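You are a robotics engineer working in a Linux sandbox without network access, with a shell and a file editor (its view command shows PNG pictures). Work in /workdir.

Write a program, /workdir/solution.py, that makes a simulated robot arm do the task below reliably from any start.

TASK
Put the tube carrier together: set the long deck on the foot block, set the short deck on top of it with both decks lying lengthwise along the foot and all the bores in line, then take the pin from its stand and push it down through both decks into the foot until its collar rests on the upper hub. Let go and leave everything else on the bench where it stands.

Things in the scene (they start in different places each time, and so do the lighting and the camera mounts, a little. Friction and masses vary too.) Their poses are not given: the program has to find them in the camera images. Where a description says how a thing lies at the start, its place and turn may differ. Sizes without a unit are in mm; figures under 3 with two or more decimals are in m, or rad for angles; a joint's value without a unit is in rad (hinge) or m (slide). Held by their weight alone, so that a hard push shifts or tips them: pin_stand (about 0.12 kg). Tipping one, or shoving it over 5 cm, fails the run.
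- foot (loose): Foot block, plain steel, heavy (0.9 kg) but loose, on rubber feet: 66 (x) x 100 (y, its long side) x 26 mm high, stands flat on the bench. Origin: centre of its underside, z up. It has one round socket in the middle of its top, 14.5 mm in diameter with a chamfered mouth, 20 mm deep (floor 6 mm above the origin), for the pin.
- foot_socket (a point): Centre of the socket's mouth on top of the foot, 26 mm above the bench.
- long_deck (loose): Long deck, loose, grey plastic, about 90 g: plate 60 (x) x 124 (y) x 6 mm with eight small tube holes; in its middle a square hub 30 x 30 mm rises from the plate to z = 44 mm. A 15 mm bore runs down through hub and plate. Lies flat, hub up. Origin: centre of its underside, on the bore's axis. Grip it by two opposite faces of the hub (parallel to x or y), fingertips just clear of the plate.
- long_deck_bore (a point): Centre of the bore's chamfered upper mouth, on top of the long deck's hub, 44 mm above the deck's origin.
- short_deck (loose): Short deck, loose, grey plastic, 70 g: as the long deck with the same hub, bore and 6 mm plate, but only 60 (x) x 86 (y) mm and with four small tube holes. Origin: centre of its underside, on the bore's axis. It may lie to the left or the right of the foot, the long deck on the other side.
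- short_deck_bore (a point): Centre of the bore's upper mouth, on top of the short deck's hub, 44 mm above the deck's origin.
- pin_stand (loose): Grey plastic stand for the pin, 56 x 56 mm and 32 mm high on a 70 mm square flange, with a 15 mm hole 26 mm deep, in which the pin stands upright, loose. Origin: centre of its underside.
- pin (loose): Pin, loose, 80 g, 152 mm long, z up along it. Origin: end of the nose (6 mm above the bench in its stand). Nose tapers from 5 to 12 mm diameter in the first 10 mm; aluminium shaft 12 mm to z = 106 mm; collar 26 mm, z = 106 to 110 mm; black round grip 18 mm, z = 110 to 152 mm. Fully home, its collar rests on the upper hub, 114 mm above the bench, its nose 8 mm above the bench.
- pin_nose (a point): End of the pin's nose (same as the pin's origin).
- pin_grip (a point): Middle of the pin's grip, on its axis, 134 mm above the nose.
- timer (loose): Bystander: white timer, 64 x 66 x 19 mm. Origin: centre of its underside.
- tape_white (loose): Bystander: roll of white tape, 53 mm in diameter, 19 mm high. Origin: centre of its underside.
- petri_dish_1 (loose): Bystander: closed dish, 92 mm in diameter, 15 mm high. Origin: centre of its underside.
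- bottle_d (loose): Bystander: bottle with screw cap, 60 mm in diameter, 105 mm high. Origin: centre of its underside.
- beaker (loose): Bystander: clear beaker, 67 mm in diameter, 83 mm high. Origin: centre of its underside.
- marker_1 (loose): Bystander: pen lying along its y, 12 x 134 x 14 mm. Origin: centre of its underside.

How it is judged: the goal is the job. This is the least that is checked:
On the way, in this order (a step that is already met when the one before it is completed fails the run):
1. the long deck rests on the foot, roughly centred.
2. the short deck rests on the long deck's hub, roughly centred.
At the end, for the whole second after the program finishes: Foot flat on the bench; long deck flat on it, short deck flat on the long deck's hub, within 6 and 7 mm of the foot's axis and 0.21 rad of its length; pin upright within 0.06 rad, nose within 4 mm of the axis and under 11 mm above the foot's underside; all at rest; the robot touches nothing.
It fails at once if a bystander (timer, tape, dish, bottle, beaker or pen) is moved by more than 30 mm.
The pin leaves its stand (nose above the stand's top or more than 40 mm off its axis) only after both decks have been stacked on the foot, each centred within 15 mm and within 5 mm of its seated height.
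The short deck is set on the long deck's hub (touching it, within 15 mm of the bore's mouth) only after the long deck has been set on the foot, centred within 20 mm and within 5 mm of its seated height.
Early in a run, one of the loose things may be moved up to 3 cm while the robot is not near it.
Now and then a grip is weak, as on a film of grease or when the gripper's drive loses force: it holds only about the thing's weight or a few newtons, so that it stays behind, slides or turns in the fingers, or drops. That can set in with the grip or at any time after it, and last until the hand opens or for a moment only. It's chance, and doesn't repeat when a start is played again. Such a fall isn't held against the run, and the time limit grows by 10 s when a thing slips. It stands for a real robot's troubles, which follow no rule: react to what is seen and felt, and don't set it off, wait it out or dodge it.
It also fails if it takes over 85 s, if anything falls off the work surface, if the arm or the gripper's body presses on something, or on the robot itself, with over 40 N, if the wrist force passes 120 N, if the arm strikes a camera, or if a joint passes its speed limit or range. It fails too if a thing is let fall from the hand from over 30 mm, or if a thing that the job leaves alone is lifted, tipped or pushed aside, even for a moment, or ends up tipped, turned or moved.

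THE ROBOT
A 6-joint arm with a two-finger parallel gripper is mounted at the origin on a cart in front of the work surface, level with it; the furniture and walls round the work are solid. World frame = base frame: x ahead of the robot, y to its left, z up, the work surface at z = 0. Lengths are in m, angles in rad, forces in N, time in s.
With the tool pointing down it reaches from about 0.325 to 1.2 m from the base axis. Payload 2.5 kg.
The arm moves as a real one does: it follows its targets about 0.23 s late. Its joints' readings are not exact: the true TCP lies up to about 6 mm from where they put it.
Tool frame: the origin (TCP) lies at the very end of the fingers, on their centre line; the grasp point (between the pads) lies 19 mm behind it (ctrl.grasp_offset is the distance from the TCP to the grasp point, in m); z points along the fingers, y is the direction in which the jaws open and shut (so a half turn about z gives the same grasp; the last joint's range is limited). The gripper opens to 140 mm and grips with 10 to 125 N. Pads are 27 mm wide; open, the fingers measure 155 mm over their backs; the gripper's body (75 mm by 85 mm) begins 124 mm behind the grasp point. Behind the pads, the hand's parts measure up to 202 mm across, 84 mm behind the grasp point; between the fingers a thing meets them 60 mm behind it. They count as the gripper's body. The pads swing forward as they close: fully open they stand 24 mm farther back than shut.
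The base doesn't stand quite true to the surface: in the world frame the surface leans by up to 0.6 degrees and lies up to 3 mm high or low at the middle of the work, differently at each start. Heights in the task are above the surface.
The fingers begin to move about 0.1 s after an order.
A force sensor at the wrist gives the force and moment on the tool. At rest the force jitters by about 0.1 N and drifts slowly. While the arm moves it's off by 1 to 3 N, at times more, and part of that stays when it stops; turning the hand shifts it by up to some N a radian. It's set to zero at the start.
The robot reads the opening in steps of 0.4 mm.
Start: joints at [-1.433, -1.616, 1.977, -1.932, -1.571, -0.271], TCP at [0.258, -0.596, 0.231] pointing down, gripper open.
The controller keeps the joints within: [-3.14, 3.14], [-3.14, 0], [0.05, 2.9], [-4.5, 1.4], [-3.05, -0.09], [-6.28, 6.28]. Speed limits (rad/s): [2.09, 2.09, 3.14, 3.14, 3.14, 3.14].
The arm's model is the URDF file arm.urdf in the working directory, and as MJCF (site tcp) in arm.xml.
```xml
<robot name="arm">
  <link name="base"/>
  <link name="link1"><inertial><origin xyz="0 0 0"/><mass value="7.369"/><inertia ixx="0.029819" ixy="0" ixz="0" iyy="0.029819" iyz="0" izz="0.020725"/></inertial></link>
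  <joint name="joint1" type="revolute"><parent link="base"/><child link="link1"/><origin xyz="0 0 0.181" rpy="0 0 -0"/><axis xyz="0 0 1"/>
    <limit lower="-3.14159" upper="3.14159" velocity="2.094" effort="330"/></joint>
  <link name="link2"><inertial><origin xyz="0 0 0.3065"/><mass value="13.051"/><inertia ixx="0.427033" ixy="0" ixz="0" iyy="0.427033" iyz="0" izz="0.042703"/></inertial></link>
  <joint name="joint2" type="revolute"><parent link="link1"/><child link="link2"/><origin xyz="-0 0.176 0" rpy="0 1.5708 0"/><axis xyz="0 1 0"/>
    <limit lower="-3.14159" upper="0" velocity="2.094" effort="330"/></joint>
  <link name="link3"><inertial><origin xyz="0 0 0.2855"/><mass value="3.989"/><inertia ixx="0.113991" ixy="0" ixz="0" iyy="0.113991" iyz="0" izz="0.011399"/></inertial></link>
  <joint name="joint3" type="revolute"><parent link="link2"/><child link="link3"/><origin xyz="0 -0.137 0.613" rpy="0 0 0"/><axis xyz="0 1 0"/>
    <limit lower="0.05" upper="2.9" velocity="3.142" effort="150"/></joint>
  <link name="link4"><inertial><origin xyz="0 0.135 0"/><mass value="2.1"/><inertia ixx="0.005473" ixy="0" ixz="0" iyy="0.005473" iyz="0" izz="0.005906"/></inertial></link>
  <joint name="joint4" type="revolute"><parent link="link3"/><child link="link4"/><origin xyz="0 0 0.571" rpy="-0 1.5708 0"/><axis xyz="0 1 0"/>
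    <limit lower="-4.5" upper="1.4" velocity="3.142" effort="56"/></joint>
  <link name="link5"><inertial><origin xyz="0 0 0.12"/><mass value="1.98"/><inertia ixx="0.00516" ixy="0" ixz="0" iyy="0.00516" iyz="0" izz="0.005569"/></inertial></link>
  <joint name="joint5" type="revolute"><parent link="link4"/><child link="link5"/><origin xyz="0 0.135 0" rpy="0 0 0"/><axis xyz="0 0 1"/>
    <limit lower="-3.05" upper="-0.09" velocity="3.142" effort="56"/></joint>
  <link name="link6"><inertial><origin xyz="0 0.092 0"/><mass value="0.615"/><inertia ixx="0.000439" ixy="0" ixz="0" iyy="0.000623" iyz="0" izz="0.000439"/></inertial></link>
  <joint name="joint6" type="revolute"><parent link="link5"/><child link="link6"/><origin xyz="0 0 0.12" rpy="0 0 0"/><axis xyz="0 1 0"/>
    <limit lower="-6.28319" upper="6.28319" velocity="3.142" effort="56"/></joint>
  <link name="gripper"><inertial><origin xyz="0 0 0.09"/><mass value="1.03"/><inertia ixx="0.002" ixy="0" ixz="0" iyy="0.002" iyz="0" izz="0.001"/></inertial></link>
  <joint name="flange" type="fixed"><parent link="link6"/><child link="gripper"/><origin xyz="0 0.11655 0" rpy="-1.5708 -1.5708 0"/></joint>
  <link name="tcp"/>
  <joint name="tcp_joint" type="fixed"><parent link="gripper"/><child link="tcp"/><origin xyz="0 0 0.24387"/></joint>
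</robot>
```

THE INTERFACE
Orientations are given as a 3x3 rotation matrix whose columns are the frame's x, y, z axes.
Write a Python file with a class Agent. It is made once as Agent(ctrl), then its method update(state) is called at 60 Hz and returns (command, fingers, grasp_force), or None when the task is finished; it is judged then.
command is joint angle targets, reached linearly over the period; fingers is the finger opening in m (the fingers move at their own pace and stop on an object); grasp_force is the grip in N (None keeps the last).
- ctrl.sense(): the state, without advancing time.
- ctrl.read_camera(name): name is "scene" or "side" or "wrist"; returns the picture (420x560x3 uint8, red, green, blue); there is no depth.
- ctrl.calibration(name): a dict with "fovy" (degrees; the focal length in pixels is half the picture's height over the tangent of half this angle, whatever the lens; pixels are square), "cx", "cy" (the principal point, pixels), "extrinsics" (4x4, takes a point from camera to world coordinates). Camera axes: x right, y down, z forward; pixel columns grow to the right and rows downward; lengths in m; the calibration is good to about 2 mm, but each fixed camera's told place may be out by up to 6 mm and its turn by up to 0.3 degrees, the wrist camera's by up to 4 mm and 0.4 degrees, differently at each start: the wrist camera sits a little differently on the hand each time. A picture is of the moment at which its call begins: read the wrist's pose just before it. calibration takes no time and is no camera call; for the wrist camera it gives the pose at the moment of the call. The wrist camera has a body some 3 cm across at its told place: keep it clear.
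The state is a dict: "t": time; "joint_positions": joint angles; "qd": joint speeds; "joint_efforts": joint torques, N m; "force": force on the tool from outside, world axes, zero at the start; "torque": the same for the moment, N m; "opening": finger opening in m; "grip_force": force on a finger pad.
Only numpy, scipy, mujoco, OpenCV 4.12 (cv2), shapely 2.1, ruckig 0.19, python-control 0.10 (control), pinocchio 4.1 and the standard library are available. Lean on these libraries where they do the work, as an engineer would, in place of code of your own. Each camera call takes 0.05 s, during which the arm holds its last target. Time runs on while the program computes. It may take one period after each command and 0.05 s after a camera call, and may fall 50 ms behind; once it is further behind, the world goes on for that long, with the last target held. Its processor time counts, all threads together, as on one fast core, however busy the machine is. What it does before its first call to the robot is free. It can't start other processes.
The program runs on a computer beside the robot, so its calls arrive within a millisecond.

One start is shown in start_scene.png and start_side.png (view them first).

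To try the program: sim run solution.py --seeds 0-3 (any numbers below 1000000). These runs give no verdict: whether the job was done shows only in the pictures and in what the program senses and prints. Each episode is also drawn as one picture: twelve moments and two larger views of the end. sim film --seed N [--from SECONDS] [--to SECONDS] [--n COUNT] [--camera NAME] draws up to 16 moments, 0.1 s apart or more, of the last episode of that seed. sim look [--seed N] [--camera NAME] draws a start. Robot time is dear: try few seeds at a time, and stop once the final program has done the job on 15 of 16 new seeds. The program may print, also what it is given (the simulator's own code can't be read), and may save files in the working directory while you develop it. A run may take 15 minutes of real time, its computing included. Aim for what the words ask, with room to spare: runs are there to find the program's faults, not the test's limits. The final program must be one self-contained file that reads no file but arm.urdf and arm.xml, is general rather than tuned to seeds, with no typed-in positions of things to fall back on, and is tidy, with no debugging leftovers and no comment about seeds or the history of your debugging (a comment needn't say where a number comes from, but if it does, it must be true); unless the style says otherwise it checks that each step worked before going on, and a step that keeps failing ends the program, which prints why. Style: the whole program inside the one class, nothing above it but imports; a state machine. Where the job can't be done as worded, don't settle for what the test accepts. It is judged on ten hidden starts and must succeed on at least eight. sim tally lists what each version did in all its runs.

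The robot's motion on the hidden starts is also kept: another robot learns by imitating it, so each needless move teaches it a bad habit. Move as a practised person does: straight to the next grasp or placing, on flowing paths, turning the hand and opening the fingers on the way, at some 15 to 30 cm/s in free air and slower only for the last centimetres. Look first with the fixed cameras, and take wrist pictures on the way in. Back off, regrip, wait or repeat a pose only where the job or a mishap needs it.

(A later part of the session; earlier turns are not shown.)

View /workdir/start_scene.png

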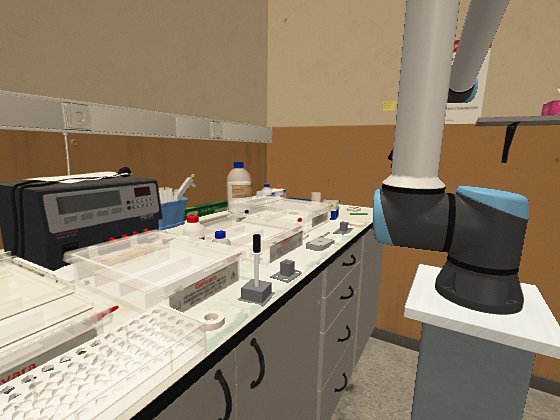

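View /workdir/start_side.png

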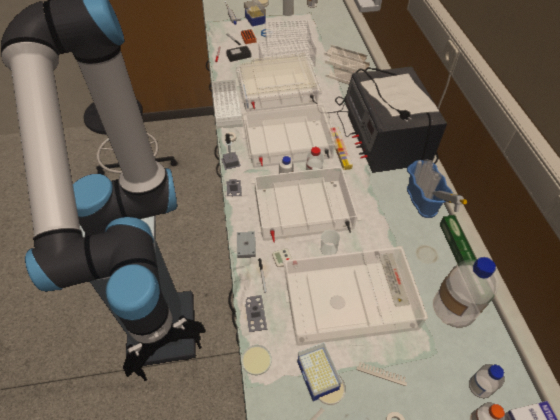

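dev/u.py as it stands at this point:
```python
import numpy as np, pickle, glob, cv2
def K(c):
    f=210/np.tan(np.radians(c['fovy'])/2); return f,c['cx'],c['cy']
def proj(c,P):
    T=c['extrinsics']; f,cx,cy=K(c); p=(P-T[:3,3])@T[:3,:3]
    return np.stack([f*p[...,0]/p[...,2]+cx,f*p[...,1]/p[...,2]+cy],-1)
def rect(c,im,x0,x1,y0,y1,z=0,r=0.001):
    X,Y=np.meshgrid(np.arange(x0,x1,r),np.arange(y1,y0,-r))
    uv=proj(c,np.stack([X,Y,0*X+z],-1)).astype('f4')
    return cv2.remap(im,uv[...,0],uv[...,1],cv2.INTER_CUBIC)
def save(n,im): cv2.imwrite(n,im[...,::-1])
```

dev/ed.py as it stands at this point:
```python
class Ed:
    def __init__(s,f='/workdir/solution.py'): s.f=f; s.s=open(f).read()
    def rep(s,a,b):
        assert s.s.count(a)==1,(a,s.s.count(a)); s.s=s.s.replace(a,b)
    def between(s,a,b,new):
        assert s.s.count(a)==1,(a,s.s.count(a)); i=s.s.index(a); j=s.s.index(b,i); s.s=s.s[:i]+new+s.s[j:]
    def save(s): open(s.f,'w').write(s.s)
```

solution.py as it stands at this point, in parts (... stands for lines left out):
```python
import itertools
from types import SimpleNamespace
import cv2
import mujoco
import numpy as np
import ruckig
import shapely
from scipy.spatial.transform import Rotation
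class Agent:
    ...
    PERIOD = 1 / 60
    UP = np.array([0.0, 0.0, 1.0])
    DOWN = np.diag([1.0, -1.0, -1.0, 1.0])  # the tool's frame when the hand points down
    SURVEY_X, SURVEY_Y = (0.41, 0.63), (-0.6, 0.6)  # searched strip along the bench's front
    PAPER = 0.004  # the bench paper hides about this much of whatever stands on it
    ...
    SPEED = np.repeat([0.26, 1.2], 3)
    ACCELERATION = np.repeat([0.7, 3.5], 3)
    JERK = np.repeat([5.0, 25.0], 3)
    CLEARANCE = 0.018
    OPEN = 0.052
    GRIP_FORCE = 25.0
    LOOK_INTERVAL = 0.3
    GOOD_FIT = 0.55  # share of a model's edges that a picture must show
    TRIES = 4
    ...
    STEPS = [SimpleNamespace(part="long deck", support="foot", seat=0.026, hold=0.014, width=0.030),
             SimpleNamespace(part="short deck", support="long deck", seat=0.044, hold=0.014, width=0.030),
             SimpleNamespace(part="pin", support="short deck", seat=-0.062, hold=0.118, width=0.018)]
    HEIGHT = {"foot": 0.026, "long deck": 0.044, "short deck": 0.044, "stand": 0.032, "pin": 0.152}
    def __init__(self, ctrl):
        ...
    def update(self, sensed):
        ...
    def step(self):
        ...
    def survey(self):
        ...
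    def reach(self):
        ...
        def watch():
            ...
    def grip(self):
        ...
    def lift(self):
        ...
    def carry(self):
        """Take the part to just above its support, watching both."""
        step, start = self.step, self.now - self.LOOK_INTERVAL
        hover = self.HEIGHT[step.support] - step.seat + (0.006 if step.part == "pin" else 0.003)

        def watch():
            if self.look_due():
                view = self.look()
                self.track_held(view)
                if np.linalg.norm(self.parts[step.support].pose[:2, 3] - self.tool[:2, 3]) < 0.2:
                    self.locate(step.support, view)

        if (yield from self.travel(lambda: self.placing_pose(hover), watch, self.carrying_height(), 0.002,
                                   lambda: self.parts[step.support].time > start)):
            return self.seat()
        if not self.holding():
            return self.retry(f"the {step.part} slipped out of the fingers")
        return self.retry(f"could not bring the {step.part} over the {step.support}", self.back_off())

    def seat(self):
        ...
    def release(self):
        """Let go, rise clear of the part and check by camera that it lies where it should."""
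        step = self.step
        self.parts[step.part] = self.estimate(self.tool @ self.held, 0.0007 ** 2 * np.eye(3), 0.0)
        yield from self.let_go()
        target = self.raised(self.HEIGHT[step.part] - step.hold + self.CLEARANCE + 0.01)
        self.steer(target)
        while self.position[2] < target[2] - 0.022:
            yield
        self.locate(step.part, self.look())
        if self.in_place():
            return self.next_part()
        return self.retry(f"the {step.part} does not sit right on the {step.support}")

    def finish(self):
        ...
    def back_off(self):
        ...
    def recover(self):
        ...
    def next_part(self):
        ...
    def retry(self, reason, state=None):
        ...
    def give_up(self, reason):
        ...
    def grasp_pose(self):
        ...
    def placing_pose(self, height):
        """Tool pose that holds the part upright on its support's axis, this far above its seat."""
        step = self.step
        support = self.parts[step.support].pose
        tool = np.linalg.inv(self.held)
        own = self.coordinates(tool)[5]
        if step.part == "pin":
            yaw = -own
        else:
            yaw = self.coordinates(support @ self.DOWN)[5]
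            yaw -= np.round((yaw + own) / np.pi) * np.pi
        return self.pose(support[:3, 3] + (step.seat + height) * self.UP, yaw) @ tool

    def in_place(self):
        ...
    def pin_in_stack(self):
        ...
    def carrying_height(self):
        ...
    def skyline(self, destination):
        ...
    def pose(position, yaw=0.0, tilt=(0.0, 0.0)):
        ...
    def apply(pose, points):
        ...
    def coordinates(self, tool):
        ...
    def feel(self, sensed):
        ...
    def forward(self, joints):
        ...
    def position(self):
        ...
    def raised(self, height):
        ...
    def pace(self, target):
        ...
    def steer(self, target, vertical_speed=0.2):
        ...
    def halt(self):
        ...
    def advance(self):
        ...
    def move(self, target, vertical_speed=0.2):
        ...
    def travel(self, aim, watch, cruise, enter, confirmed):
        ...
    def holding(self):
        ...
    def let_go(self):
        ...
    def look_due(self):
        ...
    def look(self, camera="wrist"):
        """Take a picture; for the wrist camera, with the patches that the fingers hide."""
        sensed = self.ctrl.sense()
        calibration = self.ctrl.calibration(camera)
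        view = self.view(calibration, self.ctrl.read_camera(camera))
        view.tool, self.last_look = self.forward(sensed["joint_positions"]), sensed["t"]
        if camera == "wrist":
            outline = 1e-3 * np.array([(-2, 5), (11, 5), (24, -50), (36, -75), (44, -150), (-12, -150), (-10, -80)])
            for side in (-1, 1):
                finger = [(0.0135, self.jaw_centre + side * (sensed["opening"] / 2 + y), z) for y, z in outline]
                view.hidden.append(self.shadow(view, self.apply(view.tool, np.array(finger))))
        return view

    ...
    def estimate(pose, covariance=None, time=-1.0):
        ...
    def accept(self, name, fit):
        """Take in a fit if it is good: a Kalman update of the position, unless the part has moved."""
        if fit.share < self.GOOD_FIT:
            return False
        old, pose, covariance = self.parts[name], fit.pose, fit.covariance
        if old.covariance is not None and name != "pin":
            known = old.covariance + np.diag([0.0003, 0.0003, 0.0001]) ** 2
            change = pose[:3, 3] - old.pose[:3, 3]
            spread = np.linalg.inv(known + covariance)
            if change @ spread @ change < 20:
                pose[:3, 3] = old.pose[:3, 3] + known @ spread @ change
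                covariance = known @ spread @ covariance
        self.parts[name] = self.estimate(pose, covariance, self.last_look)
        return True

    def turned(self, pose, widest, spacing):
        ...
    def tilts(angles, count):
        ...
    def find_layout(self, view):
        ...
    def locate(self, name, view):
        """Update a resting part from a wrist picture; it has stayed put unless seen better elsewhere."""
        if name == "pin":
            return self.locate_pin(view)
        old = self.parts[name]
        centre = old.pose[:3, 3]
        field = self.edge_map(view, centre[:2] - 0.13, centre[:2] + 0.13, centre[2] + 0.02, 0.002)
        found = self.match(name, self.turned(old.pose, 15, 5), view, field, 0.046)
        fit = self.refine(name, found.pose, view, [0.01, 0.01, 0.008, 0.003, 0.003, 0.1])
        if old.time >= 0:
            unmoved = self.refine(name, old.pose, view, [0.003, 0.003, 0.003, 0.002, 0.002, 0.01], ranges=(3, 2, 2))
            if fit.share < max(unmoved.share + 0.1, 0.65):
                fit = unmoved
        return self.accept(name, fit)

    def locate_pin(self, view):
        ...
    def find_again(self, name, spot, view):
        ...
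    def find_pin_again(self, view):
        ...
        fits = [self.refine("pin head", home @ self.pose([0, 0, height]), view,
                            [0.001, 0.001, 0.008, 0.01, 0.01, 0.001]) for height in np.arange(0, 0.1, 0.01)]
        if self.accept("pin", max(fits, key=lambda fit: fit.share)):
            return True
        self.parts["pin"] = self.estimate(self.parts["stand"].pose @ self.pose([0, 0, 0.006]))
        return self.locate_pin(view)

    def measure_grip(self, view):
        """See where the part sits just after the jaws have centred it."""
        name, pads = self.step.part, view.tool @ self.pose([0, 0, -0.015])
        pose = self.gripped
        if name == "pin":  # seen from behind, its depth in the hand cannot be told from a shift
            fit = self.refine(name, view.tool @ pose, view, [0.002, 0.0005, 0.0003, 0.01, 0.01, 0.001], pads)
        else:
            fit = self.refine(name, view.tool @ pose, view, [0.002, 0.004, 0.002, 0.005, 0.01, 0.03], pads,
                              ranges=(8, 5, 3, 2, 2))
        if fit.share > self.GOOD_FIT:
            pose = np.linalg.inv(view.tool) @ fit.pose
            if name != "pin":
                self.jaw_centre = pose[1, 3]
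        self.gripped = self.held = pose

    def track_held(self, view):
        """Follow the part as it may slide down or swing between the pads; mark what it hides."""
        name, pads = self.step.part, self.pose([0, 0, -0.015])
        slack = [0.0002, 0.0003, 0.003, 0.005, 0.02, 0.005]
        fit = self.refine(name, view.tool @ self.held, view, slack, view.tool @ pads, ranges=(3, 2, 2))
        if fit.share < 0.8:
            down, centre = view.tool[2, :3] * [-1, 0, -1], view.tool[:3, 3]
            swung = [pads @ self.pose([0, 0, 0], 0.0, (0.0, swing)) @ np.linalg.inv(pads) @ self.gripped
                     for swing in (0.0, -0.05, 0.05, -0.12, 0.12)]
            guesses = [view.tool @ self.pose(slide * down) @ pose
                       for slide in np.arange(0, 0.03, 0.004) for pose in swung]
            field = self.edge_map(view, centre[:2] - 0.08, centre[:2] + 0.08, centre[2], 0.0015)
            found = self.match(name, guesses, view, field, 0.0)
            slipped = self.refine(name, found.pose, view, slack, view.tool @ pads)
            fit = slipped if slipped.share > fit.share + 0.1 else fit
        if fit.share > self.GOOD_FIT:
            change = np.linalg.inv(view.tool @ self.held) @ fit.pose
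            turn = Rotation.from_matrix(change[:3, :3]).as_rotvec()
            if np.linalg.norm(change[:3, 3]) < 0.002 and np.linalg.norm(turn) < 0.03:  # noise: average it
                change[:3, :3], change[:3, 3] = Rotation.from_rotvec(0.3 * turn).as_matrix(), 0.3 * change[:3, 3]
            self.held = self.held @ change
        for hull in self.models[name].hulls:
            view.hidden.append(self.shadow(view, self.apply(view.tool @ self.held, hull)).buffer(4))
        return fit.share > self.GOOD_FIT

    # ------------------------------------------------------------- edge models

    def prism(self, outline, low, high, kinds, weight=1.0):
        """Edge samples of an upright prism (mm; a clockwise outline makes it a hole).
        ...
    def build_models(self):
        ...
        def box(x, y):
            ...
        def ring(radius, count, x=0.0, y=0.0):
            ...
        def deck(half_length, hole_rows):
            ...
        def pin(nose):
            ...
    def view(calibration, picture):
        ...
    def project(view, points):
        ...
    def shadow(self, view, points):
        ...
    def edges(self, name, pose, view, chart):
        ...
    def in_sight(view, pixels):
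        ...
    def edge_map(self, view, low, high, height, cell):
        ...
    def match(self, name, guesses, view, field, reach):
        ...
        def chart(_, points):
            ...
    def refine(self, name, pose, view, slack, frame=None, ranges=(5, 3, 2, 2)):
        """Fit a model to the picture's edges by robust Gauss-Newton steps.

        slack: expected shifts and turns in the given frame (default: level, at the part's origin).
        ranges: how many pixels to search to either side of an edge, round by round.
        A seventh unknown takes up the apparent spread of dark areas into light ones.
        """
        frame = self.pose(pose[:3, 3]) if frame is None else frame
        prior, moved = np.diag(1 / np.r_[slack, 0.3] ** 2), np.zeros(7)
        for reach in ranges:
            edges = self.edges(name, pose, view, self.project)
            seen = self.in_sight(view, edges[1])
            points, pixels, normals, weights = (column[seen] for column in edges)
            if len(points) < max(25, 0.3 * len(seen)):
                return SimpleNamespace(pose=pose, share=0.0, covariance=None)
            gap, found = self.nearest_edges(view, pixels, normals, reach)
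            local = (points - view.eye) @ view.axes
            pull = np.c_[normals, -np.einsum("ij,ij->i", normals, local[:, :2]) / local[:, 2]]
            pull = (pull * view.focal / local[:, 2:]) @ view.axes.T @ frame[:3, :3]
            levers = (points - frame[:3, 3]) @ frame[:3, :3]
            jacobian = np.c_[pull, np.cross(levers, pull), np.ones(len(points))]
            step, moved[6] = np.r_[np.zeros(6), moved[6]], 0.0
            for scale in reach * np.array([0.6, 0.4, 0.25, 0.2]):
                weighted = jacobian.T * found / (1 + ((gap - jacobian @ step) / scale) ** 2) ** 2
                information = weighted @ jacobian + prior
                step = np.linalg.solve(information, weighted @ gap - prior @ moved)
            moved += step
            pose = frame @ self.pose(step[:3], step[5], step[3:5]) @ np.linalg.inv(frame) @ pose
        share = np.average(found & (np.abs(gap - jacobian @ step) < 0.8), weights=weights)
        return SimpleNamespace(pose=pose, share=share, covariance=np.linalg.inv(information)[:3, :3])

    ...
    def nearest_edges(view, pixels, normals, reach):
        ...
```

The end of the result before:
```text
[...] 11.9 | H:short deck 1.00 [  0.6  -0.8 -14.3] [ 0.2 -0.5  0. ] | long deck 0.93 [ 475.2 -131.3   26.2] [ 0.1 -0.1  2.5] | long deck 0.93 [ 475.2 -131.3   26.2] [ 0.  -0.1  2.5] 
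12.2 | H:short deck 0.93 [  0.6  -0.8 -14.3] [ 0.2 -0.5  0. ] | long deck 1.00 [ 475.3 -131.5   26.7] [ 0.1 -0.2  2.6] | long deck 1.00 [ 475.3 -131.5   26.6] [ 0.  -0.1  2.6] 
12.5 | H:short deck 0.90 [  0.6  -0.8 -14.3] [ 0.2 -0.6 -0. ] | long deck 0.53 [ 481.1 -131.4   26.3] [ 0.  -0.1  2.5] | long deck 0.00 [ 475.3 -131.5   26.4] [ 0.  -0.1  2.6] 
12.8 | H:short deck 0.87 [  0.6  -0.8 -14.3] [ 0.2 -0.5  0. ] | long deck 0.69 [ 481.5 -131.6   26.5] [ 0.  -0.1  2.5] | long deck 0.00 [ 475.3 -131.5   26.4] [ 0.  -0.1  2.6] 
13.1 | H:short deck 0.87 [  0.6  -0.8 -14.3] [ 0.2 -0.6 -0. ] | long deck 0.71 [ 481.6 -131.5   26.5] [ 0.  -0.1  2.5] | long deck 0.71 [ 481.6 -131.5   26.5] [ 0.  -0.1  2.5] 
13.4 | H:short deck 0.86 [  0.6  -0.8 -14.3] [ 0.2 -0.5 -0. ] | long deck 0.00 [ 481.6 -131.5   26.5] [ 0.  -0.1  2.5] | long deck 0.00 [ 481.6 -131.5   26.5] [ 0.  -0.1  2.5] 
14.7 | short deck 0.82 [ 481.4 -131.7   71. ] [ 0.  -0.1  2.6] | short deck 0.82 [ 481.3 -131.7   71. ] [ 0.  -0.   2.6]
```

```bash
cd /workdir; cat > dev/cal2.py <<'E'
from u import *
import sys,itertools; sys.path.insert(0,'/workdir'); import solution
A=solution.Agent(None)
for f in sorted(glob.glob('/workdir/data/run_*.pkl')+glob.glob('/workdir/data/old/run_*.pkl')):
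    log,pics=pickle.load(open(f,'rb')); D=[]
    for q in pics:
        if q['held'] is not None and q['stage']==2: break
        if q['fits'] and q['fits'][-1][0]=='pin' and q['fits'][0][0]=='stand':
            v=A.view(q['c'],q['im']); v.eye=q['eye']; v.axes=q['axes']; v.hidden=q['hidden'][:2]; D.append((v,q['fits'][-1][2],q['fits'][-2][2]))
    if not D: continue
    # triangulate the head centre from single view fits with free depth
    M=np.zeros((3,3)); b=np.zeros(3); zs=[]
    for v,p,s in D:
        r=A.refine('pin head',p,v,[.01,.01,.01,.005,.005,.001]); c=A.apply(r.pose,np.array([0,0,.12])); d=c-v.eye; d/=np.linalg.norm(d); W=np.eye(3)-np.outer(d,d); M+=W; b+=W@c; zs.append(round(c[2]*1e3-120,1))
    c=np.linalg.solve(M,b)
    M=np.zeros((3,3)); b=np.zeros(3)
    for v,p,s in D:
        cc=A.apply(s,np.array([0,0,.03])); d=cc-v.eye; d/=np.linalg.norm(d); W=np.eye(3)-np.outer(d,d); M+=W; b+=W@cc
    P=pics[-1]['parts']
    print(f[-13:-4],'nose z tri %.1f'%(c[2]*1e3-120*D[-1][1][2,2]),'used %.1f'%(D[-1][1][2,3]*1e3),'mono',[float(z) for z in zs],'stand tri+6 %.1f'%(np.linalg.solve(M,b)[2]*1e3-24),'foot %.1f'%(P['foot'].pose[2,3]*1e3))
E
OMP_NUM_THREADS=1 python dev/cal2.py; python dev/show.py 70732 17 26 2>/dev/null | cut -c1-250
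```

```text
run_19925 nose z tri 13.6 used 13.8 mono [11.4, 17.3, 11.9, 14.9, 13.0] stand tri+6 13.3 foot 5.1
run_22698 nose z tri 7.8 used 7.5 mono [5.7, 7.6, 7.4, 6.6, 8.4] stand tri+6 6.9 foot 3.0
run_31114 nose z tri 9.8 used 8.3 mono [8.8, 14.0, 7.3, 5.4, 7.7] stand tri+6 7.9 foot 0.5
run_34787 nose z tri 8.7 used 7.4 mono [3.7, 1.4, -1.6, 5.3, 9.4] stand tri+6 7.6 foot 3.6
run_55342 nose z tri 9.1 used 9.4 mono [5.2, 13.7, 8.7, 9.1, 8.0] stand tri+6 8.9 foot 4.1
run_65592 nose z tri 7.1 used 14.4 mono [6.1, 12.8, 1.8, 7.8, 16.7] stand tri+6 12.4 foot 0.9
run_70006 nose z tri 16.4 used 14.4 mono [14.9, 16.8, 14.7, 15.9, 16.4] stand tri+6 15.5 foot 6.0
run_70732 nose z tri 10.3 used 8.4 mono [10.3, 4.1, 9.1, 9.0] stand tri+6 22.4 foot 0.4
run_90448 nose z tri 15.8 used 16.2 mono [14.2, 16.1, 14.0, 14.1, 14.4] stand tri+6 15.6 foot 8.7
run_91172 nose z tri 9.2 used 8.4 mono [3.3, 2.7, -0.5, 5.5, 8.3] stand tri+6 8.7 foot 4.2
run_22698 nose z tri 7.9 used 7.5 mono [8.3, 10.2, 6.2, 8.0, 9.6] stand tri+6 6.7 foot 3.0
run_31114 nose z tri 8.3 used 8.4 mono [5.9, 12.8, 7.6, 5.9, 6.1] stand tri+6 7.8 foot 0.3
run_70732 nose z tri 10.9 used 7.5 mono [8.4, 6.3, 9.1, 6.1, 6.4] stand tri+6 7.9 foot 0.2
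17.4 | stand 0.82 [478.8 380.9   1.1] [ 0.  -0.  25.4] | pin 0.73 [480.7 380.9   7.2] [ 0.6 -5.7  0. ] 
17.7 | stand 0.82 [478.3 381.    1. ] [-0.  -0.  25.4] | stand 0.81 [478.3 381.    1. ] [-0.  -0.  25.4] | pin 0.66 [480.4 381.5   7.1] [ 1.1 -5.7  0. ] 
18.0 | stand 0.81 [478.  380.7  -0.8] [-0.  -0.  25.2] | stand 0.79 [4.781e+02 3.807e+02 4.000e-01] [-0.  -0.  25.3] | pin 0.85 [480.4 381.3   7.4] [ 1.5 -5.8 -0. ] 
18.3 | stand 0.55 [478.3 380.4   1.9] [ 0.  -0.  25.3] | stand 0.55 [478.3 380.5   1.5] [ 0.  -0.  25.3] | pin 0.81 [480.  381.4   7.4] [ 2.  -5.4  0. ] 
18.6 | stand 0.16 [472.2 377.5  -1.9] [-0.  -0.  25.2] | stand 0.55 [478.3 380.6   2. ] [ 0.  -0.  25.3] | pin 0.81 [481.1 381.6   7.5] [ 2.1 -6.  -0. ] 
19.3 | H:pin 0.76 [   0.6   -1.3 -118. ] [ 0.1 -0.2 -0. ] 
19.7 | H:pin 0.81 [   2.3   -1.3 -117.1] [ 0.2 -0.9 -0. ] 
20.0 | H:pin 0.63 [   1.3   -1.7 -117.7] [ 0.  -0.5 -0. ] | H:pin 0.78 [  -4.8   -2.1 -126.3] [-0.1  1.7 -0. ] 
20.3 | H:pin 0.96 [  -3.8   -2.2 -124.3] [-0.2  1.3 -0. ] 
20.6 | H:pin 1.00 [  -3.6   -2.3 -123.9] [-0.2  1.2 -0. ] 
20.9 | H:pin 1.00 [  -3.7   -2.3 -123.9] [-0.2  1.2 -0. ] 
21.2 | H:pin 1.00 [  -3.8   -2.3 -123.9] [-0.2  1.2 -0. ] | short deck 0.79 [481.4 -62.2  71.6] [  0.   -0.1 -14.4] | short deck 0.78 [481.5 -61.8  72.4] [  0.   -0.  -14.3] 
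21.6 | H:pin 1.00 [  -3.8   -2.3 -123.9] [-0.2  1.2 -0. ] | short deck 0.71 [483.4 -61.1  78.9] [ -0.   -0.1 -14.3] | short deck 0.80 [482.2 -61.8  73.6] [  0.   -0.1 -14.3] 
21.9 | H:pin 0.96 [  -3.5   -2.4 -123.7] [-0.2  1.1 -0. ] | short deck 0.85 [482.2 -62.2  72.2] [ -0.   -0.1 -14.3] | short deck 0.85 [482.2 -62.2  72.6] [  0.   -0.1 -14.3] 
22.2 | H:pin 0.78 [  -3.6   -2.4 -123.8] [-0.2  1.2 -0. ] | H:pin 0.27 [   0.7   -1.6 -125.2] [ 0.1 -0.3 -0. ] | short deck 0.85 [482.2 -61.8  71.5] [  0.   -0.1 -14.2] | short deck 0.85 [482.3 -61.8  72.3] [ -0.   -0.1 -14.3] 
25.7 | pin head 0.84 [482.6 -61.5   6.3] [ 0.   0.1 -0. ]
```

```bash
cd /workdir/dev; python - <<'E'
from ed import Ed
e=Ed()
e.between('''            outline = 1e-3 *''','''                view.hidden.append(self.shadow(view, self.apply(view.tool, np.array(finger))))''','''            half = sensed["opening"] / 2
            outline = [(half - 0.001, 0.005), (half + 0.011, 0.005), (half + 0.024, -0.05), (half + 0.036, -0.075),
                       (half + 0.044, -0.15), (0.3 * half, -0.15), (0.62 * half, -0.08)]
            for side in (-1, 1):
                finger = [(0.0135, self.jaw_centre + side * y, z) for y, z in outline]
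''')
e.rep('''            if len(points) < max(25, 0.3 * len(seen)):
                return SimpleNamespace(pose=pose, share=0.0, covariance=None)''','''            in_view = np.average(seen, weights=edges[3])
            if len(points) < 15 or in_view < 0.15:
                return SimpleNamespace(pose=pose, share=0.0, in_view=0.0, covariance=None)''')
e.rep("SimpleNamespace(pose=pose, share=share, covariance=","SimpleNamespace(pose=pose, share=share, in_view=in_view, covariance=")
e.rep('''        if fit.share < self.GOOD_FIT:
            return False
        old,''','''        if fit.share < self.GOOD_FIT or fit.in_view < 0.3:
            return False
        old,''')
e.rep('''            if fit.share < max(unmoved.share + 0.1, 0.65):
''','''            if fit.share < max(unmoved.share + 0.1, 0.7 if fit.in_view > 0.5 else 0.88):
''')
e.between('''    def measure_grip''','''        if fit.share > self.GOOD_FIT:
            change =''','''    def measure_grip(self, view):
        """See where the part sits just after the jaws have centred it."""
        name = self.step.part
        if name == "pin":  # seen from behind, its depth in the hand cannot be told from a shift
            slack = [0.002, 0.0005, 0.0003, 0.01, 0.015, 0.001]
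        else:
            slack = [0.002, 0.004, 0.002, 0.005, 0.01, 0.03]
        fit = self.refine(name, view.tool @ self.held, view, slack, self.hand_frame(view), ranges=(8, 5, 3, 2, 2))
        if fit.share > self.GOOD_FIT:
            self.gripped = self.held = np.linalg.inv(view.tool) @ fit.pose
            if name != "pin":
                self.jaw_centre = self.held[1, 3]

    def hand_frame(self, view):
        """The held part's axes turned with the jaws, at the top of its plate or collar."""
        axis = self.held[:3, 2]
        frame = np.eye(4)
        frame[:3, :3] = np.c_[np.cross([0, 1, 0], axis), [0, 1, 0], axis]
        frame[:3, 3] = self.apply(self.held, (self.step.hold - 0.008) * self.UP)
        return view.tool @ frame

    def track_held(self, view):
        """Follow the part as it may slide down or swing between the pads; mark what it hides."""
        name, slack, swings = self.step.part, [0.0002, 0.0003, 0.003, 0.005, 0.02, 0.005], (0, -0.06, 0.06, -0.15, 0.15)
        held = view.tool @ self.held
        if name == "pin" and np.linalg.norm(held[:2, 3] - self.parts["short deck"].pose[:2, 3]) < 0.04:
            name, slack[3:5], swings = "pin head", (0.0005, 0.0005), (0,)  # the shaft merges with the dark bore
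        frame = self.hand_frame(view)
        fit = self.refine(name, held, view, slack, frame, ranges=(6, 4, 2, 2))
        if fit.share < 0.75:
            pads, centre = view.tool @ self.pose([0, 0, -0.015]), view.tool[:3, 3]
            guesses = [self.pose(-slide * self.UP) @ pads @ self.pose([0, 0, 0], 0.0, (0.0, swing))
                       @ np.linalg.inv(pads) @ held for slide in np.arange(0, 0.03, 0.004) for swing in swings]
            field = self.edge_map(view, centre[:2] - 0.08, centre[:2] + 0.08, centre[2], 0.0015)
            found = self.match(name, guesses, view, field, 0.0).pose
            slipped = self.refine(name, found, view, slack, found @ np.linalg.inv(held) @ frame)
            if slipped.share > fit.share + 0.15:
                fit = slipped
''')
e.rep("change = np.linalg.inv(view.tool @ self.held) @ fit.pose","change = np.linalg.inv(held) @ fit.pose")
e.rep("for hull in self.models[name].hulls:\n            view.hidden","for hull in self.models[self.step.part].hulls:\n            view.hidden")
e.rep('''        step, start = self.step, self.now - self.LOOK_INTERVAL
        hover''','''        step = self.step
        hover''')
e.rep("lambda: self.parts[step.support].time > start)):","lambda: self.parts[step.support].time >= 0)):")
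e.rep("TRIES = 4","TRIES = 6")
e.save()
E
cd ..; export OMP_NUM_THREADS=1; cp data/old/run_{19925,70006,55342}.pkl data/; python dev/replay.py 70732 31114 22698 19925 70006 55342| grep -E "===|pin H|short deck H|pin.*INPL" | cut -c1-170
```

```text
===== 70732
12.8 lift short deck H [0.5, -1.6, -13.5] [0.1, -0.3, -0.0] sup [482.2, -60.1, 28.2] [-0.0, -0.0, -14.2] [0.92, 0.92, 0.92] 34ms
13.2 lift short deck H [0.5, -1.6, -13.8] [0.1, -0.4, 0.0] sup [481.5, -59.3, 27.1] [-0.0, -0.0, -14.3] [0.96, 0.93, 0.92] 35ms
13.5 carry short deck H [0.5, -1.6, -14.2] [0.1, -0.0, -0.0] sup [481.2, -59.5, 27.5] [-0.0, -0.0, -14.3] [0.99, 0.97, 0.97] 36ms
13.8 carry short deck H [0.4, -1.7, -14.6] [0.0, 0.2, -0.1] sup [481.5, -60.1, 27.7] [-0.0, -0.0, -14.2] [1.0, 0.86, 0.88] 45ms
14.1 carry short deck H [0.4, -1.7, -14.9] [0.0, 0.4, -0.1] sup [481.9, -60.5, 27.7] [-0.0, -0.1, -14.3] [0.95, 0.86, 0.86] 37ms
14.4 carry short deck H [0.3, -1.7, -15.1] [-0.0, 0.6, -0.1] sup [481.9, -60.5, 27.7] [-0.0, -0.1, -14.3] [0.93, 0.42, 0.93] 34ms
19.3 lift pin H [0.6, -1.4, -118.0] [0.2, -0.2, -0.0] [0.86] 10ms
19.7 lift pin H [1.0, -1.3, -118.2] [0.2, -0.4, -0.0] [0.88] 10ms
20.0 carry pin H [-1.2, -1.8, -117.3] [0.0, 0.7, -0.0] [0.81] 9ms
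20.3 carry pin H [-1.5, -1.9, -117.1] [0.0, 0.9, -0.0] [0.94] 8ms
20.6 carry pin H [-1.7, -2.0, -116.9] [-0.0, 1.0, -0.0] [0.97] 8ms
20.9 carry pin H [-1.8, -2.1, -116.8] [-0.1, 1.0, -0.0] [0.97] 8ms
21.2 carry pin H [-1.9, -2.1, -116.5] [-0.1, 1.1, -0.0] sup [482.0, -61.1, 74.0] [-0.1, -0.4, -14.3] [0.97, 0.8, 0.79] 36ms
21.6 carry pin H [-2.0, -2.2, -116.3] [-0.1, 1.1, -0.0] sup [482.4, -61.7, 74.0] [-0.1, -0.4, -14.3] [0.93, 0.74, 0.81] 37ms
21.9 carry pin H [-2.0, -2.2, -116.3] [-0.1, 1.1, -0.0] sup [482.5, -62.1, 73.7] [-0.1, -0.4, -14.3] [0.95, 0.84, 0.84] 37ms
22.2 carry pin H [-2.0, -2.1, -116.3] [-0.1, 1.1, -0.0] sup [482.6, -61.9, 73.7] [-0.1, -0.4, -14.2] [0.95, 0.85, 0.85] 35ms
25.7 release pin [483.5, -61.4, 9.1] [0.1, -0.0, -0.0] INPLACE [0.88] 8ms
===== 31114
10.9 lift short deck H [0.5, -0.8, -14.3] [0.1, -0.4, 0.1] sup [475.5, -131.9, 27.1] [0.2, -0.4, 2.5] [0.98, 0.87, 0.89] 32ms
11.2 lift short deck H [0.6, -0.8, -14.8] [0.1, -0.6, 0.1] sup [475.5, -131.9, 27.1] [0.2, -0.4, 2.5] [0.89, 0.85, 0.85] 34ms
11.6 carry short deck H [0.6, -0.8, -14.7] [0.1, -0.6, 0.1] sup [475.4, -131.4, 26.0] [0.2, -0.4, 2.4] [1.0, 0.92, 0.92] 37ms
11.9 carry short deck H [0.6, -0.8, -14.6] [0.2, -0.6, 0.1] sup [475.3, -131.3, 26.1] [0.2, -0.4, 2.5] [1.0, 0.94, 0.94] 34ms
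12.2 carry short deck H [0.6, -0.8, -14.6] [0.2, -0.6, 0.0] sup [475.3, -131.6, 26.2] [0.2, -0.5, 2.5] [0.94, 0.99, 0.99] 34ms
12.5 carry short deck H [0.6, -0.8, -14.6] [0.2, -0.6, 0.0] sup [475.3, -131.6, 26.2] [0.2, -0.5, 2.5] [0.92, 0.53, 1.0] 34ms
12.8 carry short deck H [0.6, -0.8, -14.6] [0.2, -0.6, 0.0] sup [475.3, -131.6, 26.2] [0.2, -0.5, 2.5] [0.9, 0.69, 1.0] 35ms
13.1 carry short deck H [0.6, -0.8, -14.6] [0.2, -0.6, 0.0] sup [475.3, -131.6, 26.2] [0.2, -0.5, 2.5] [0.9, 0.71, 1.0] 33ms
13.4 carry short deck H [0.6, -0.8, -14.6] [0.2, -0.6, 0.0] sup [475.3, -131.6, 26.2] [0.2, -0.5, 2.5] [0.89, 0.82, 1.0] 32ms
18.6 lift pin H [0.5, -0.7, -118.0] [0.1, -0.1, -0.0] [0.85] 11ms
19.1 lift pin H [1.4, -0.7, -121.4] [0.1, -0.6, -0.0] [0.9] 10ms
19.4 carry pin H [1.3, -0.7, -121.4] [0.1, -0.5, -0.0] [1.0] 8ms
19.8 carry pin H [1.3, -0.6, -121.4] [0.1, -0.5, -0.0] [1.0] 9ms
20.1 carry pin H [1.3, -0.6, -121.4] [0.1, -0.5, -0.0] [0.97] 9ms
20.4 carry pin H [1.3, -0.6, -121.4] [0.1, -0.5, -0.0] [0.97] 8ms
20.7 carry pin H [1.2, -0.6, -121.4] [0.1, -0.5, -0.0] [0.97] 8ms
21.0 carry pin H [1.2, -0.6, -121.3] [0.1, -0.5, -0.0] [0.85] 8ms
21.3 carry pin H [1.3, -0.6, -121.1] [0.1, -0.5, -0.0] sup [480.7, -131.2, 68.9] [0.0, -0.1, 2.5] [0.82, 0.88, 0.88] 34ms
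21.6 carry pin H [1.3, -0.6, -121.0] [0.1, -0.5, -0.0] sup [480.7, -131.1, 69.1] [0.0, -0.2, 2.5] [0.82, 0.9, 0.89] 35ms
21.9 carry pin H [1.3, -0.6, -121.1] [0.1, -0.5, -0.0] sup [480.6, -131.2, 69.1] [0.0, -0.2, 2.5] [0.93, 0.84, 0.84] 33ms
22.2 carry pin H [1.3, -0.6, -121.2] [0.1, -0.5, -0.0] sup [480.6, -131.1, 69.1] [0.0, -0.2, 2.5] [0.93, 0.77, 0.77] 34ms
23.1 seat pin H [1.3, -0.6, -121.1] [0.1, -0.5, -0.0] sup [480.6, -131.0, 69.2] [0.0, -0.2, 2.6] [0.95, 0.77, 0.77] 36ms
24.0 back_off pin H [1.2, -0.6, -117.6] [0.1, -0.5, -0.0] sup [479.7, -130.5, 69.2] [0.0, -0.2, 2.6] [0.98, 0.17, 0.76] 35ms
24.3 carry pin H [1.2, -0.6, -117.6] [0.1, -0.5, -0.0] sup [479.4, -130.5, 69.2] [0.0, -0.2, 2.8] [0.93, 0.16, 0.78] 34ms
24.6 carry pin H [1.2, -0.6, -117.5] [0.1, -0.5, -0.0] sup [479.3, -130.4, 69.2] [0.1, -0.2, 2.9] [1.0, 0.78, 0.78] 35ms
24.9 carry pin H [1.2, -0.6, -117.5] [0.1, -0.5, -0.0] sup [479.3, -130.4, 69.2] [0.1, -0.3, 3.0] [1.0, 0.77, 0.77] 32ms
25.2 carry pin H [1.2, -0.6, -117.5] [0.1, -0.5, -0.0] sup [479.2, -130.4, 69.2] [0.1, -0.3, 2.9] [1.0, 0.75, 0.75] 36ms
25.6 carry pin H [1.2, -0.5, -117.4] [0.1, -0.5, -0.0] sup [478.8, -130.4, 69.2] [0.1, -0.3, 3.0] [1.0, 0.61, 0.61] 36ms
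25.8 seat pin H [1.2, -0.5, -117.4] [0.1, -0.5, -0.0] sup [478.8, -130.4, 69.2] [0.1, -0.3, 3.0] [0.95, 0.55, 0.55] 37ms
26.1 back_off pin H [1.2, -0.5, -117.4] [0.1, -0.5, -0.0] sup [478.8, -130.4, 69.2] [0.1, -0.3, 3.0] [0.95, 0.53, 0.49] 36ms
26.4 carry pin H [1.2, -0.5, -117.4] [0.1, -0.5, -0.0] sup [478.7, -130.4, 69.2] [0.1, -0.3, 3.0] [0.95, 0.85, 0.85] 36ms
26.7 carry pin H [1.2, -0.5, -117.4] [0.1, -0.5, -0.0] sup [478.8, -130.4, 69.2] [0.1, -0.3, 3.0] [0.95, 0.84, 0.84] 35ms
27.0 carry pin H [1.2, -0.5, -117.5] [0.1, -0.5, -0.0] sup [478.6, -130.4, 69.2] [0.1, -0.3, 3.0] [1.0, 0.74, 0.73] 37ms
29.6 release pin [479.8, -131.6, 5.5] [-0.3, -1.3, -0.0] INPLACE [0.94] 8ms
===== 22698
9.3 lift short deck H [0.0, -1.0, -14.3] [-0.0, 0.2, 0.3] [0.98] 9ms
10.8 lift short deck H [-0.2, -0.9, -14.6] [0.0, 0.1, -0.0] [1.0] 10ms
12.5 lift short deck H [-0.2, -0.9, -14.7] [0.0, 0.1, 0.0] [0.99] 9ms
12.9 lift short deck H [-0.1, -0.9, -15.1] [0.1, -0.1, 0.0] [0.88] 8ms
13.2 carry short deck H [-0.1, -0.9, -14.9] [0.1, -0.0, 0.0] [1.0] 8ms
13.5 carry short deck H [-0.1, -0.9, -14.8] [0.1, 0.1, 0.0] [1.0] 8ms
13.8 carry short deck H [-0.1, -0.9, -14.7] [0.1, 0.1, 0.0] sup [487.7, -93.4, 28.9] [-0.1, 0.1, -7.9] [1.0, 0.85, 0.85] 35ms
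14.1 carry short deck H [-0.1, -0.9, -14.6] [0.1, 0.1, 0.0] sup [487.5, -93.4, 29.1] [-0.1, 0.1, -8.0] [0.96, 0.87, 0.87] 35ms
14.4 carry short deck H [-0.3, -0.8, -30.1] [-0.1, -0.1, -0.0] sup [487.5, -93.4, 29.1] [-0.1, 0.1, -8.0] [0.33, 0.65, 0.33, 0.84] 72ms
14.7 carry short deck H [-0.4, -0.8, -29.7] [-0.0, 0.1, 0.0] sup [487.5, -93.4, 29.1] [-0.1, 0.1, -8.0] [0.89, 0.78, 1.0] 33ms
19.3 lift pin H [0.5, -1.2, -118.0] [-0.1, -0.1, 0.0] [0.73] 10ms
19.8 lift pin H [0.5, -1.2, -117.9] [-0.1, -0.1, 0.0] [0.78] 8ms
20.1 carry pin H [0.5, -1.2, -117.8] [-0.1, -0.1, 0.0] [0.84] 8ms
20.4 carry pin H [0.4, -1.2, -117.7] [-0.1, -0.1, 0.0] [0.89] 8ms
20.7 carry pin H [0.4, -1.2, -117.6] [-0.1, -0.1, 0.0] [0.84] 8ms
21.0 carry pin H [0.3, -1.2, -117.5] [-0.1, -0.0, 0.0] [0.9] 8ms
21.3 carry pin H [0.3, -1.2, -117.4] [-0.1, -0.0, 0.0] [0.93] 8ms
21.6 carry pin H [0.3, -1.2, -117.2] [-0.1, -0.0, 0.0] sup [487.2, -93.5, 72.7] [-0.2, -0.6, -7.9] [0.98, 0.87, 0.86] 32ms
21.9 carry pin H [0.4, -1.2, -117.0] [-0.1, -0.1, 0.0] sup [487.2, -93.4, 72.9] [-0.2, -0.5, -7.9] [0.97, 0.91, 0.91] 31ms
22.2 carry pin H [0.4, -1.2, -117.1] [-0.1, -0.1, 0.0] sup [487.0, -93.6, 72.8] [-0.2, -0.5, -8.1] [0.95, 0.51, 0.87] 34ms
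22.5 carry pin H [0.4, -1.2, -117.1] [-0.1, -0.1, 0.0] sup [486.9, -93.7, 72.8] [-0.2, -0.5, -8.0] [0.95, 0.26, 0.79] 31ms
25.5 release pin [487.1, -93.6, 11.3] [-0.0, -0.1, 0.0] INPLACE [0.97] 7ms
===== 19925
9.6 lift short deck H [1.0, 0.1, -14.1] [0.0, -0.6, 0.0] sup [475.8, 29.1, 31.2] [0.0, -0.0, -8.7] [0.89, 0.9, 0.9] 34ms
9.9 carry short deck H [1.0, 0.1, -13.8] [0.0, -0.4, 0.0] sup [475.6, 29.1, 31.3] [0.0, -0.0, -8.6] [1.0, 0.89, 0.89] 40ms
10.2 carry short deck H [0.9, 0.1, -13.6] [0.0, -0.3, 0.0] sup [475.3, 29.1, 31.4] [0.1, -0.0, -8.7] [0.97, 0.87, 0.87] 38ms
10.5 carry short deck H [0.9, 0.1, -13.5] [0.0, -0.3, 0.0] sup [475.2, 29.0, 31.4] [0.1, -0.0, -8.9] [0.94, 0.26, 0.85] 39ms
10.8 carry short deck H [0.9, 0.1, -13.4] [0.0, -0.2, -0.0] sup [475.2, 29.0, 31.4] [0.1, -0.0, -8.9] [0.91, 0.66, 0.0] 31ms
11.1 carry short deck H [0.9, 0.1, -13.4] [0.0, -0.2, -0.0] sup [475.2, 29.0, 31.4] [0.1, -0.0, -8.9] [0.89, 0.82, 0.94] 36ms
11.4 carry short deck H [0.8, 0.1, -13.3] [0.0, -0.1, -0.0] sup [475.2, 29.0, 31.4] [0.1, -0.0, -8.9] [0.89, 0.82, 0.94] 33ms
16.6 lift pin H [0.0, -0.4, -118.0] [-0.2, 0.3, -0.0] [0.9] 10ms
16.9 carry pin H [-0.0, -0.4, -117.9] [-0.2, 0.3, -0.0] [0.87] 9ms
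17.2 carry pin H [-0.0, -0.4, -117.8] [-0.2, 0.4, -0.0] [1.0] 9ms
17.5 carry pin H [-0.1, -0.5, -117.7] [-0.2, 0.4, -0.0] [0.84] 10ms
17.8 carry pin H [-0.1, -0.5, -117.6] [-0.2, 0.4, -0.0] [0.84] 9ms
18.1 carry pin H [-0.1, -0.5, -117.4] [-0.2, 0.4, -0.0] sup [480.5, 27.4, 75.2] [-0.2, 0.3, -8.7] [0.84, 0.91, 0.9] 41ms
18.4 carry pin H [-0.1, -0.5, -117.4] [-0.3, 0.4, -0.0] sup [480.1, 27.2, 75.0] [-0.2, 0.2, -8.5] [0.87, 0.79, 0.79] 37ms
18.8 carry pin H [-0.1, -0.5, -117.4] [-0.3, 0.4, -0.0] sup [479.9, 27.1, 75.0] [-0.2, 0.2, -8.5] [0.9, 0.77, 0.78] 37ms
===== 70006
10.8 grip short deck H [0.5, -1.8, -14.1] [0.1, -0.2, 0.2] [1.0] 7ms
11.1 carry short deck H [0.5, -1.8, -14.3] [0.1, -0.3, 0.2] [0.99] 6ms
11.4 carry short deck H [0.5, -1.8, -14.2] [0.1, -0.3, 0.2] [1.0] 6ms
11.7 carry short deck H [0.5, -1.8, -14.2] [0.1, -0.3, 0.2] [1.0] 6ms
12.0 carry short deck H [0.5, -1.8, -14.2] [0.1, -0.2, 0.2] [1.0] 6ms
12.3 carry short deck H [0.5, -1.8, -14.2] [0.1, -0.2, 0.2] sup [468.4, -39.0, 33.7] [-0.1, 0.0, -8.7] [0.99, 0.93, 0.94] 27ms
12.6 carry short deck H [0.5, -1.8, -14.1] [0.1, -0.2, 0.2] sup [468.6, -38.8, 33.8] [-0.0, -0.0, -8.7] [0.88, 1.0, 1.0] 26ms
12.9 carry short deck H [0.5, -1.8, -14.1] [0.1, -0.2, 0.2] sup [468.6, -38.8, 33.8] [-0.0, -0.0, -8.7] [0.94, 0.0, 0.0] 20ms
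17.8 grip pin H [-0.1, -1.2, -118.0] [0.2, -0.3, -0.0] [0.8] 8ms
18.1 carry pin H [0.1, -1.2, -118.1] [0.2, -0.5, -0.0] [0.82] 7ms
18.4 carry pin H [0.0, -1.1, -118.1] [0.3, -0.4, -0.0] [0.72, 0.73] 40ms
18.7 carry pin H [-0.1, -0.9, -118.0] [0.3, -0.4, -0.0] [0.83] 7ms
19.0 carry pin H [-0.2, -0.8, -118.0] [0.4, -0.3, -0.0] [0.82] 7ms
19.3 carry pin H [-0.3, -0.6, -118.0] [0.4, -0.3, -0.0] [0.8] 7ms
19.6 carry pin H [-0.3, -0.6, -118.0] [0.4, -0.2, -0.0] [0.8] 7ms
19.9 carry pin H [-0.4, -0.5, -117.9] [0.5, -0.2, -0.0] sup [468.7, -38.2, 75.4] [-0.1, -0.0, -8.7] [0.86, 0.82, 0.81] 28ms
20.2 carry pin H [-0.4, -0.5, -117.9] [0.5, -0.2, -0.0] sup [468.7, -38.2, 75.6] [-0.1, -0.0, -8.7] [0.83, 0.89, 0.89] 27ms
20.6 carry pin H [-0.4, -0.5, -117.8] [0.5, -0.2, -0.0] sup [468.6, -38.1, 75.7] [-0.1, -0.0, -8.6] [0.95, 0.83, 0.84] 27ms
24.2 release pin [469.0, -38.4, 16.4] [0.1, 0.4, -0.0] INPLACE [0.99] 6ms
===== 55342
8.7 grip short deck H [0.3, 1.8, -14.1] [-0.0, 0.1, 0.5] sup [490.5, -40.1, 29.4] [-0.0, 0.1, 0.3] [1.0, 0.95, 0.95] 26ms
9.0 carry short deck H [0.3, 1.8, -14.2] [-0.0, 0.0, 0.4] sup [490.7, -40.0, 29.6] [-0.0, 0.2, 0.3] [0.99, 0.95, 0.95] 28ms
9.3 carry short deck H [0.3, 1.8, -14.1] [-0.0, 0.1, 0.4] sup [490.5, -39.9, 29.8] [-0.0, 0.2, 0.2] [1.0, 0.94, 0.94] 27ms
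9.6 carry short deck H [0.3, 1.8, -14.0] [-0.0, 0.1, 0.4] sup [490.2, -40.0, 29.9] [-0.0, 0.2, 0.2] [0.97, 0.95, 0.94] 27ms
9.9 carry short deck H [0.3, 1.8, -14.0] [-0.0, 0.1, 0.5] sup [489.9, -40.3, 29.9] [-0.0, 0.2, 0.1] [0.94, 0.98, 0.98] 26ms
10.2 carry short deck H [0.3, 1.8, -14.0] [-0.0, 0.1, 0.4] sup [489.9, -40.3, 29.9] [-0.0, 0.2, 0.1] [0.91, 0.67, 0.0] 24ms
15.0 grip pin H [-0.1, 0.4, -118.0] [-0.5, 0.3, 0.0] [0.77] 9ms
15.3 carry pin H [0.2, 0.4, -118.1] [-0.5, 0.2, 0.0] [0.77] 10ms
15.6 carry pin H [0.1, 0.5, -118.1] [-0.5, 0.3, 0.0] [0.81] 10ms
15.9 carry pin H [0.0, 0.6, -118.0] [-0.4, 0.3, 0.0] [0.86] 9ms
16.2 carry pin H [-0.0, 0.7, -118.0] [-0.4, 0.3, 0.0] [0.9] 10ms
16.6 carry pin H [-0.2, 0.7, -117.9] [-0.4, 0.4, 0.0] [0.87] 9ms
16.9 carry pin H [-0.3, 0.7, -117.8] [-0.4, 0.5, 0.0] sup [489.6, -40.3, 73.0] [-0.0, -0.1, 0.3] [0.87, 0.89, 0.89] 35ms
17.2 carry pin H [-0.3, 0.7, -117.6] [-0.4, 0.5, 0.0] sup [489.5, -40.1, 73.2] [-0.0, -0.0, 0.4] [0.9, 0.91, 0.91] 40ms
17.5 carry pin H [-0.3, 0.7, -117.5] [-0.4, 0.5, 0.0] sup [489.5, -40.2, 73.3] [-0.0, -0.0, 0.2] [0.86, 0.88, 0.88] 38ms
17.8 carry pin H [-0.3, 0.7, -117.5] [-0.4, 0.5, 0.0] sup [489.4, -40.3, 73.2] [-0.0, -0.0, 0.1] [0.86, 0.84, 0.84] 36ms
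21.4 release pin [489.4, -40.2, 12.3] [-0.1, 0.5, 0.0] INPLACE [0.99] 8ms
22.2 recover pin [489.5, -40.2, 10.0] [-0.1, 0.1, 0.1] INPLACE [0.99, 0.99, 0.25, 0.21, 0.12, 0.07, 0.09, 0.06, 0.08, 0.06] 65ms
22.5 reach pin [489.5, -40.2, 10.3] [-0.1, 0.1, 0.1] INPLACE [0.99] 7ms
22.8 reach pin [489.5, -40.3, 10.1] [-0.1, 0.1, 0.1] INPLACE [0.99] 7ms
23.1 reach pin [489.6, -40.3, 10.5] [-0.1, 0.1, 0.1] INPLACE [0.99] 8ms
23.7 grip pin H [1.4, 1.3, -118.0] [-0.1, -0.4, 0.1] sup [489.7, -40.3, 73.3] [-0.0, -0.0, 0.0] [0.66, 0.55, 0.55] 34ms
24.0 carry pin H [1.4, 1.3, -118.0] [-0.1, -0.4, 0.1] sup [489.8, -40.4, 73.3] [-0.1, -0.0, 0.1] [0.91, 0.84, 0.83] 26ms
27.9 release pin [490.9, -39.3, 10.5] [-0.1, -0.4, 0.1] INPLACE [0.95] 6ms
28.7 recover pin [489.8, -39.8, 10.5] [-0.4, 0.0, 0.1] INPLACE [0.99, 0.99, 0.24, 0.22, 0.18, 0.06, 0.07, 0.06, 0.1, 0.08] 43ms
29.0 reach pin [489.7, -39.7, 10.1] [-0.4, 0.0, 0.1] INPLACE [0.99] 5ms
29.3 reach pin [489.8, -39.6, 10.6] [-0.4, 0.0, 0.1] INPLACE [0.99] 5ms
29.6 reach pin [489.7, -39.6, 10.2] [-0.3, 0.1, 0.1] INPLACE [0.99] 5ms
30.3 grip pin H [0.8, 1.6, -118.0] [-0.0, -0.1, 0.1] sup [489.8, -40.2, 73.3] [-0.1, -0.0, 0.2] [0.67, 0.58, 0.61] 26ms
30.6 carry pin H [0.8, 1.6, -117.9] [-0.0, -0.1, 0.1] sup [489.9, -39.9, 73.4] [-0.1, -0.0, 0.2] [0.95, 0.79, 0.77] 25ms
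34.3 release pin [490.4, -38.5, 11.4] [-0.1, -0.2, 0.1] INPLACE [0.95] 7ms
35.1 recover pin [489.7, -39.3, 10.0] [-0.5, -0.0, 0.2] INPLACE [0.99, 0.99, 0.99, 0.2, 0.18, 0.07, 0.08, 0.08, 0.08, 0.07] 44ms
35.5 reach pin [489.7, -39.3, 10.2] [-0.5, -0.0, 0.2] INPLACE [0.99] 5ms
35.8 reach pin [489.7, -39.3, 9.9] [-0.4, -0.0, 0.2] INPLACE [0.99] 5ms
36.1 reach pin [489.7, -39.2, 10.2] [-0.4, 0.0, 0.2] INPLACE [0.99] 5ms
36.7 grip pin H [0.6, 1.6, -118.0] [-0.0, -0.6, 0.2] sup [489.9, -39.6, 73.4] [-0.1, -0.0, 0.2] [0.66, 0.62, 0.6] 26ms
37.1 carry pin H [0.6, 1.6, -117.9] [-0.0, -0.6, 0.2] sup [489.9, -39.4, 73.5] [-0.1, -0.0, 0.2] [0.91, 0.77, 0.75] 26ms
37.4 carry pin H [0.6, 1.6, -117.9] [-0.0, -0.6, 0.2] sup [489.8, -39.5, 73.5] [-0.1, -0.0, 0.2] [0.82, 0.82, 0.81] 26ms
37.7 carry pin H [0.6, 1.6, -117.8] [-0.0, -0.6, 0.2] sup [489.6, -39.4, 73.5] [-0.1, -0.0, 0.3] [0.86, 0.83, 0.82] 26ms
38.0 carry pin H [0.6, 1.6, -117.8] [-0.0, -0.6, 0.2] sup [489.6, -39.4, 73.6] [-0.1, -0.1, 0.4] [0.86, 0.86, 0.86] 26ms
41.9 release pin [487.6, -38.3, 14.1] [0.7, 2.1, 0.2] INPLACE [0.79] 6ms
```

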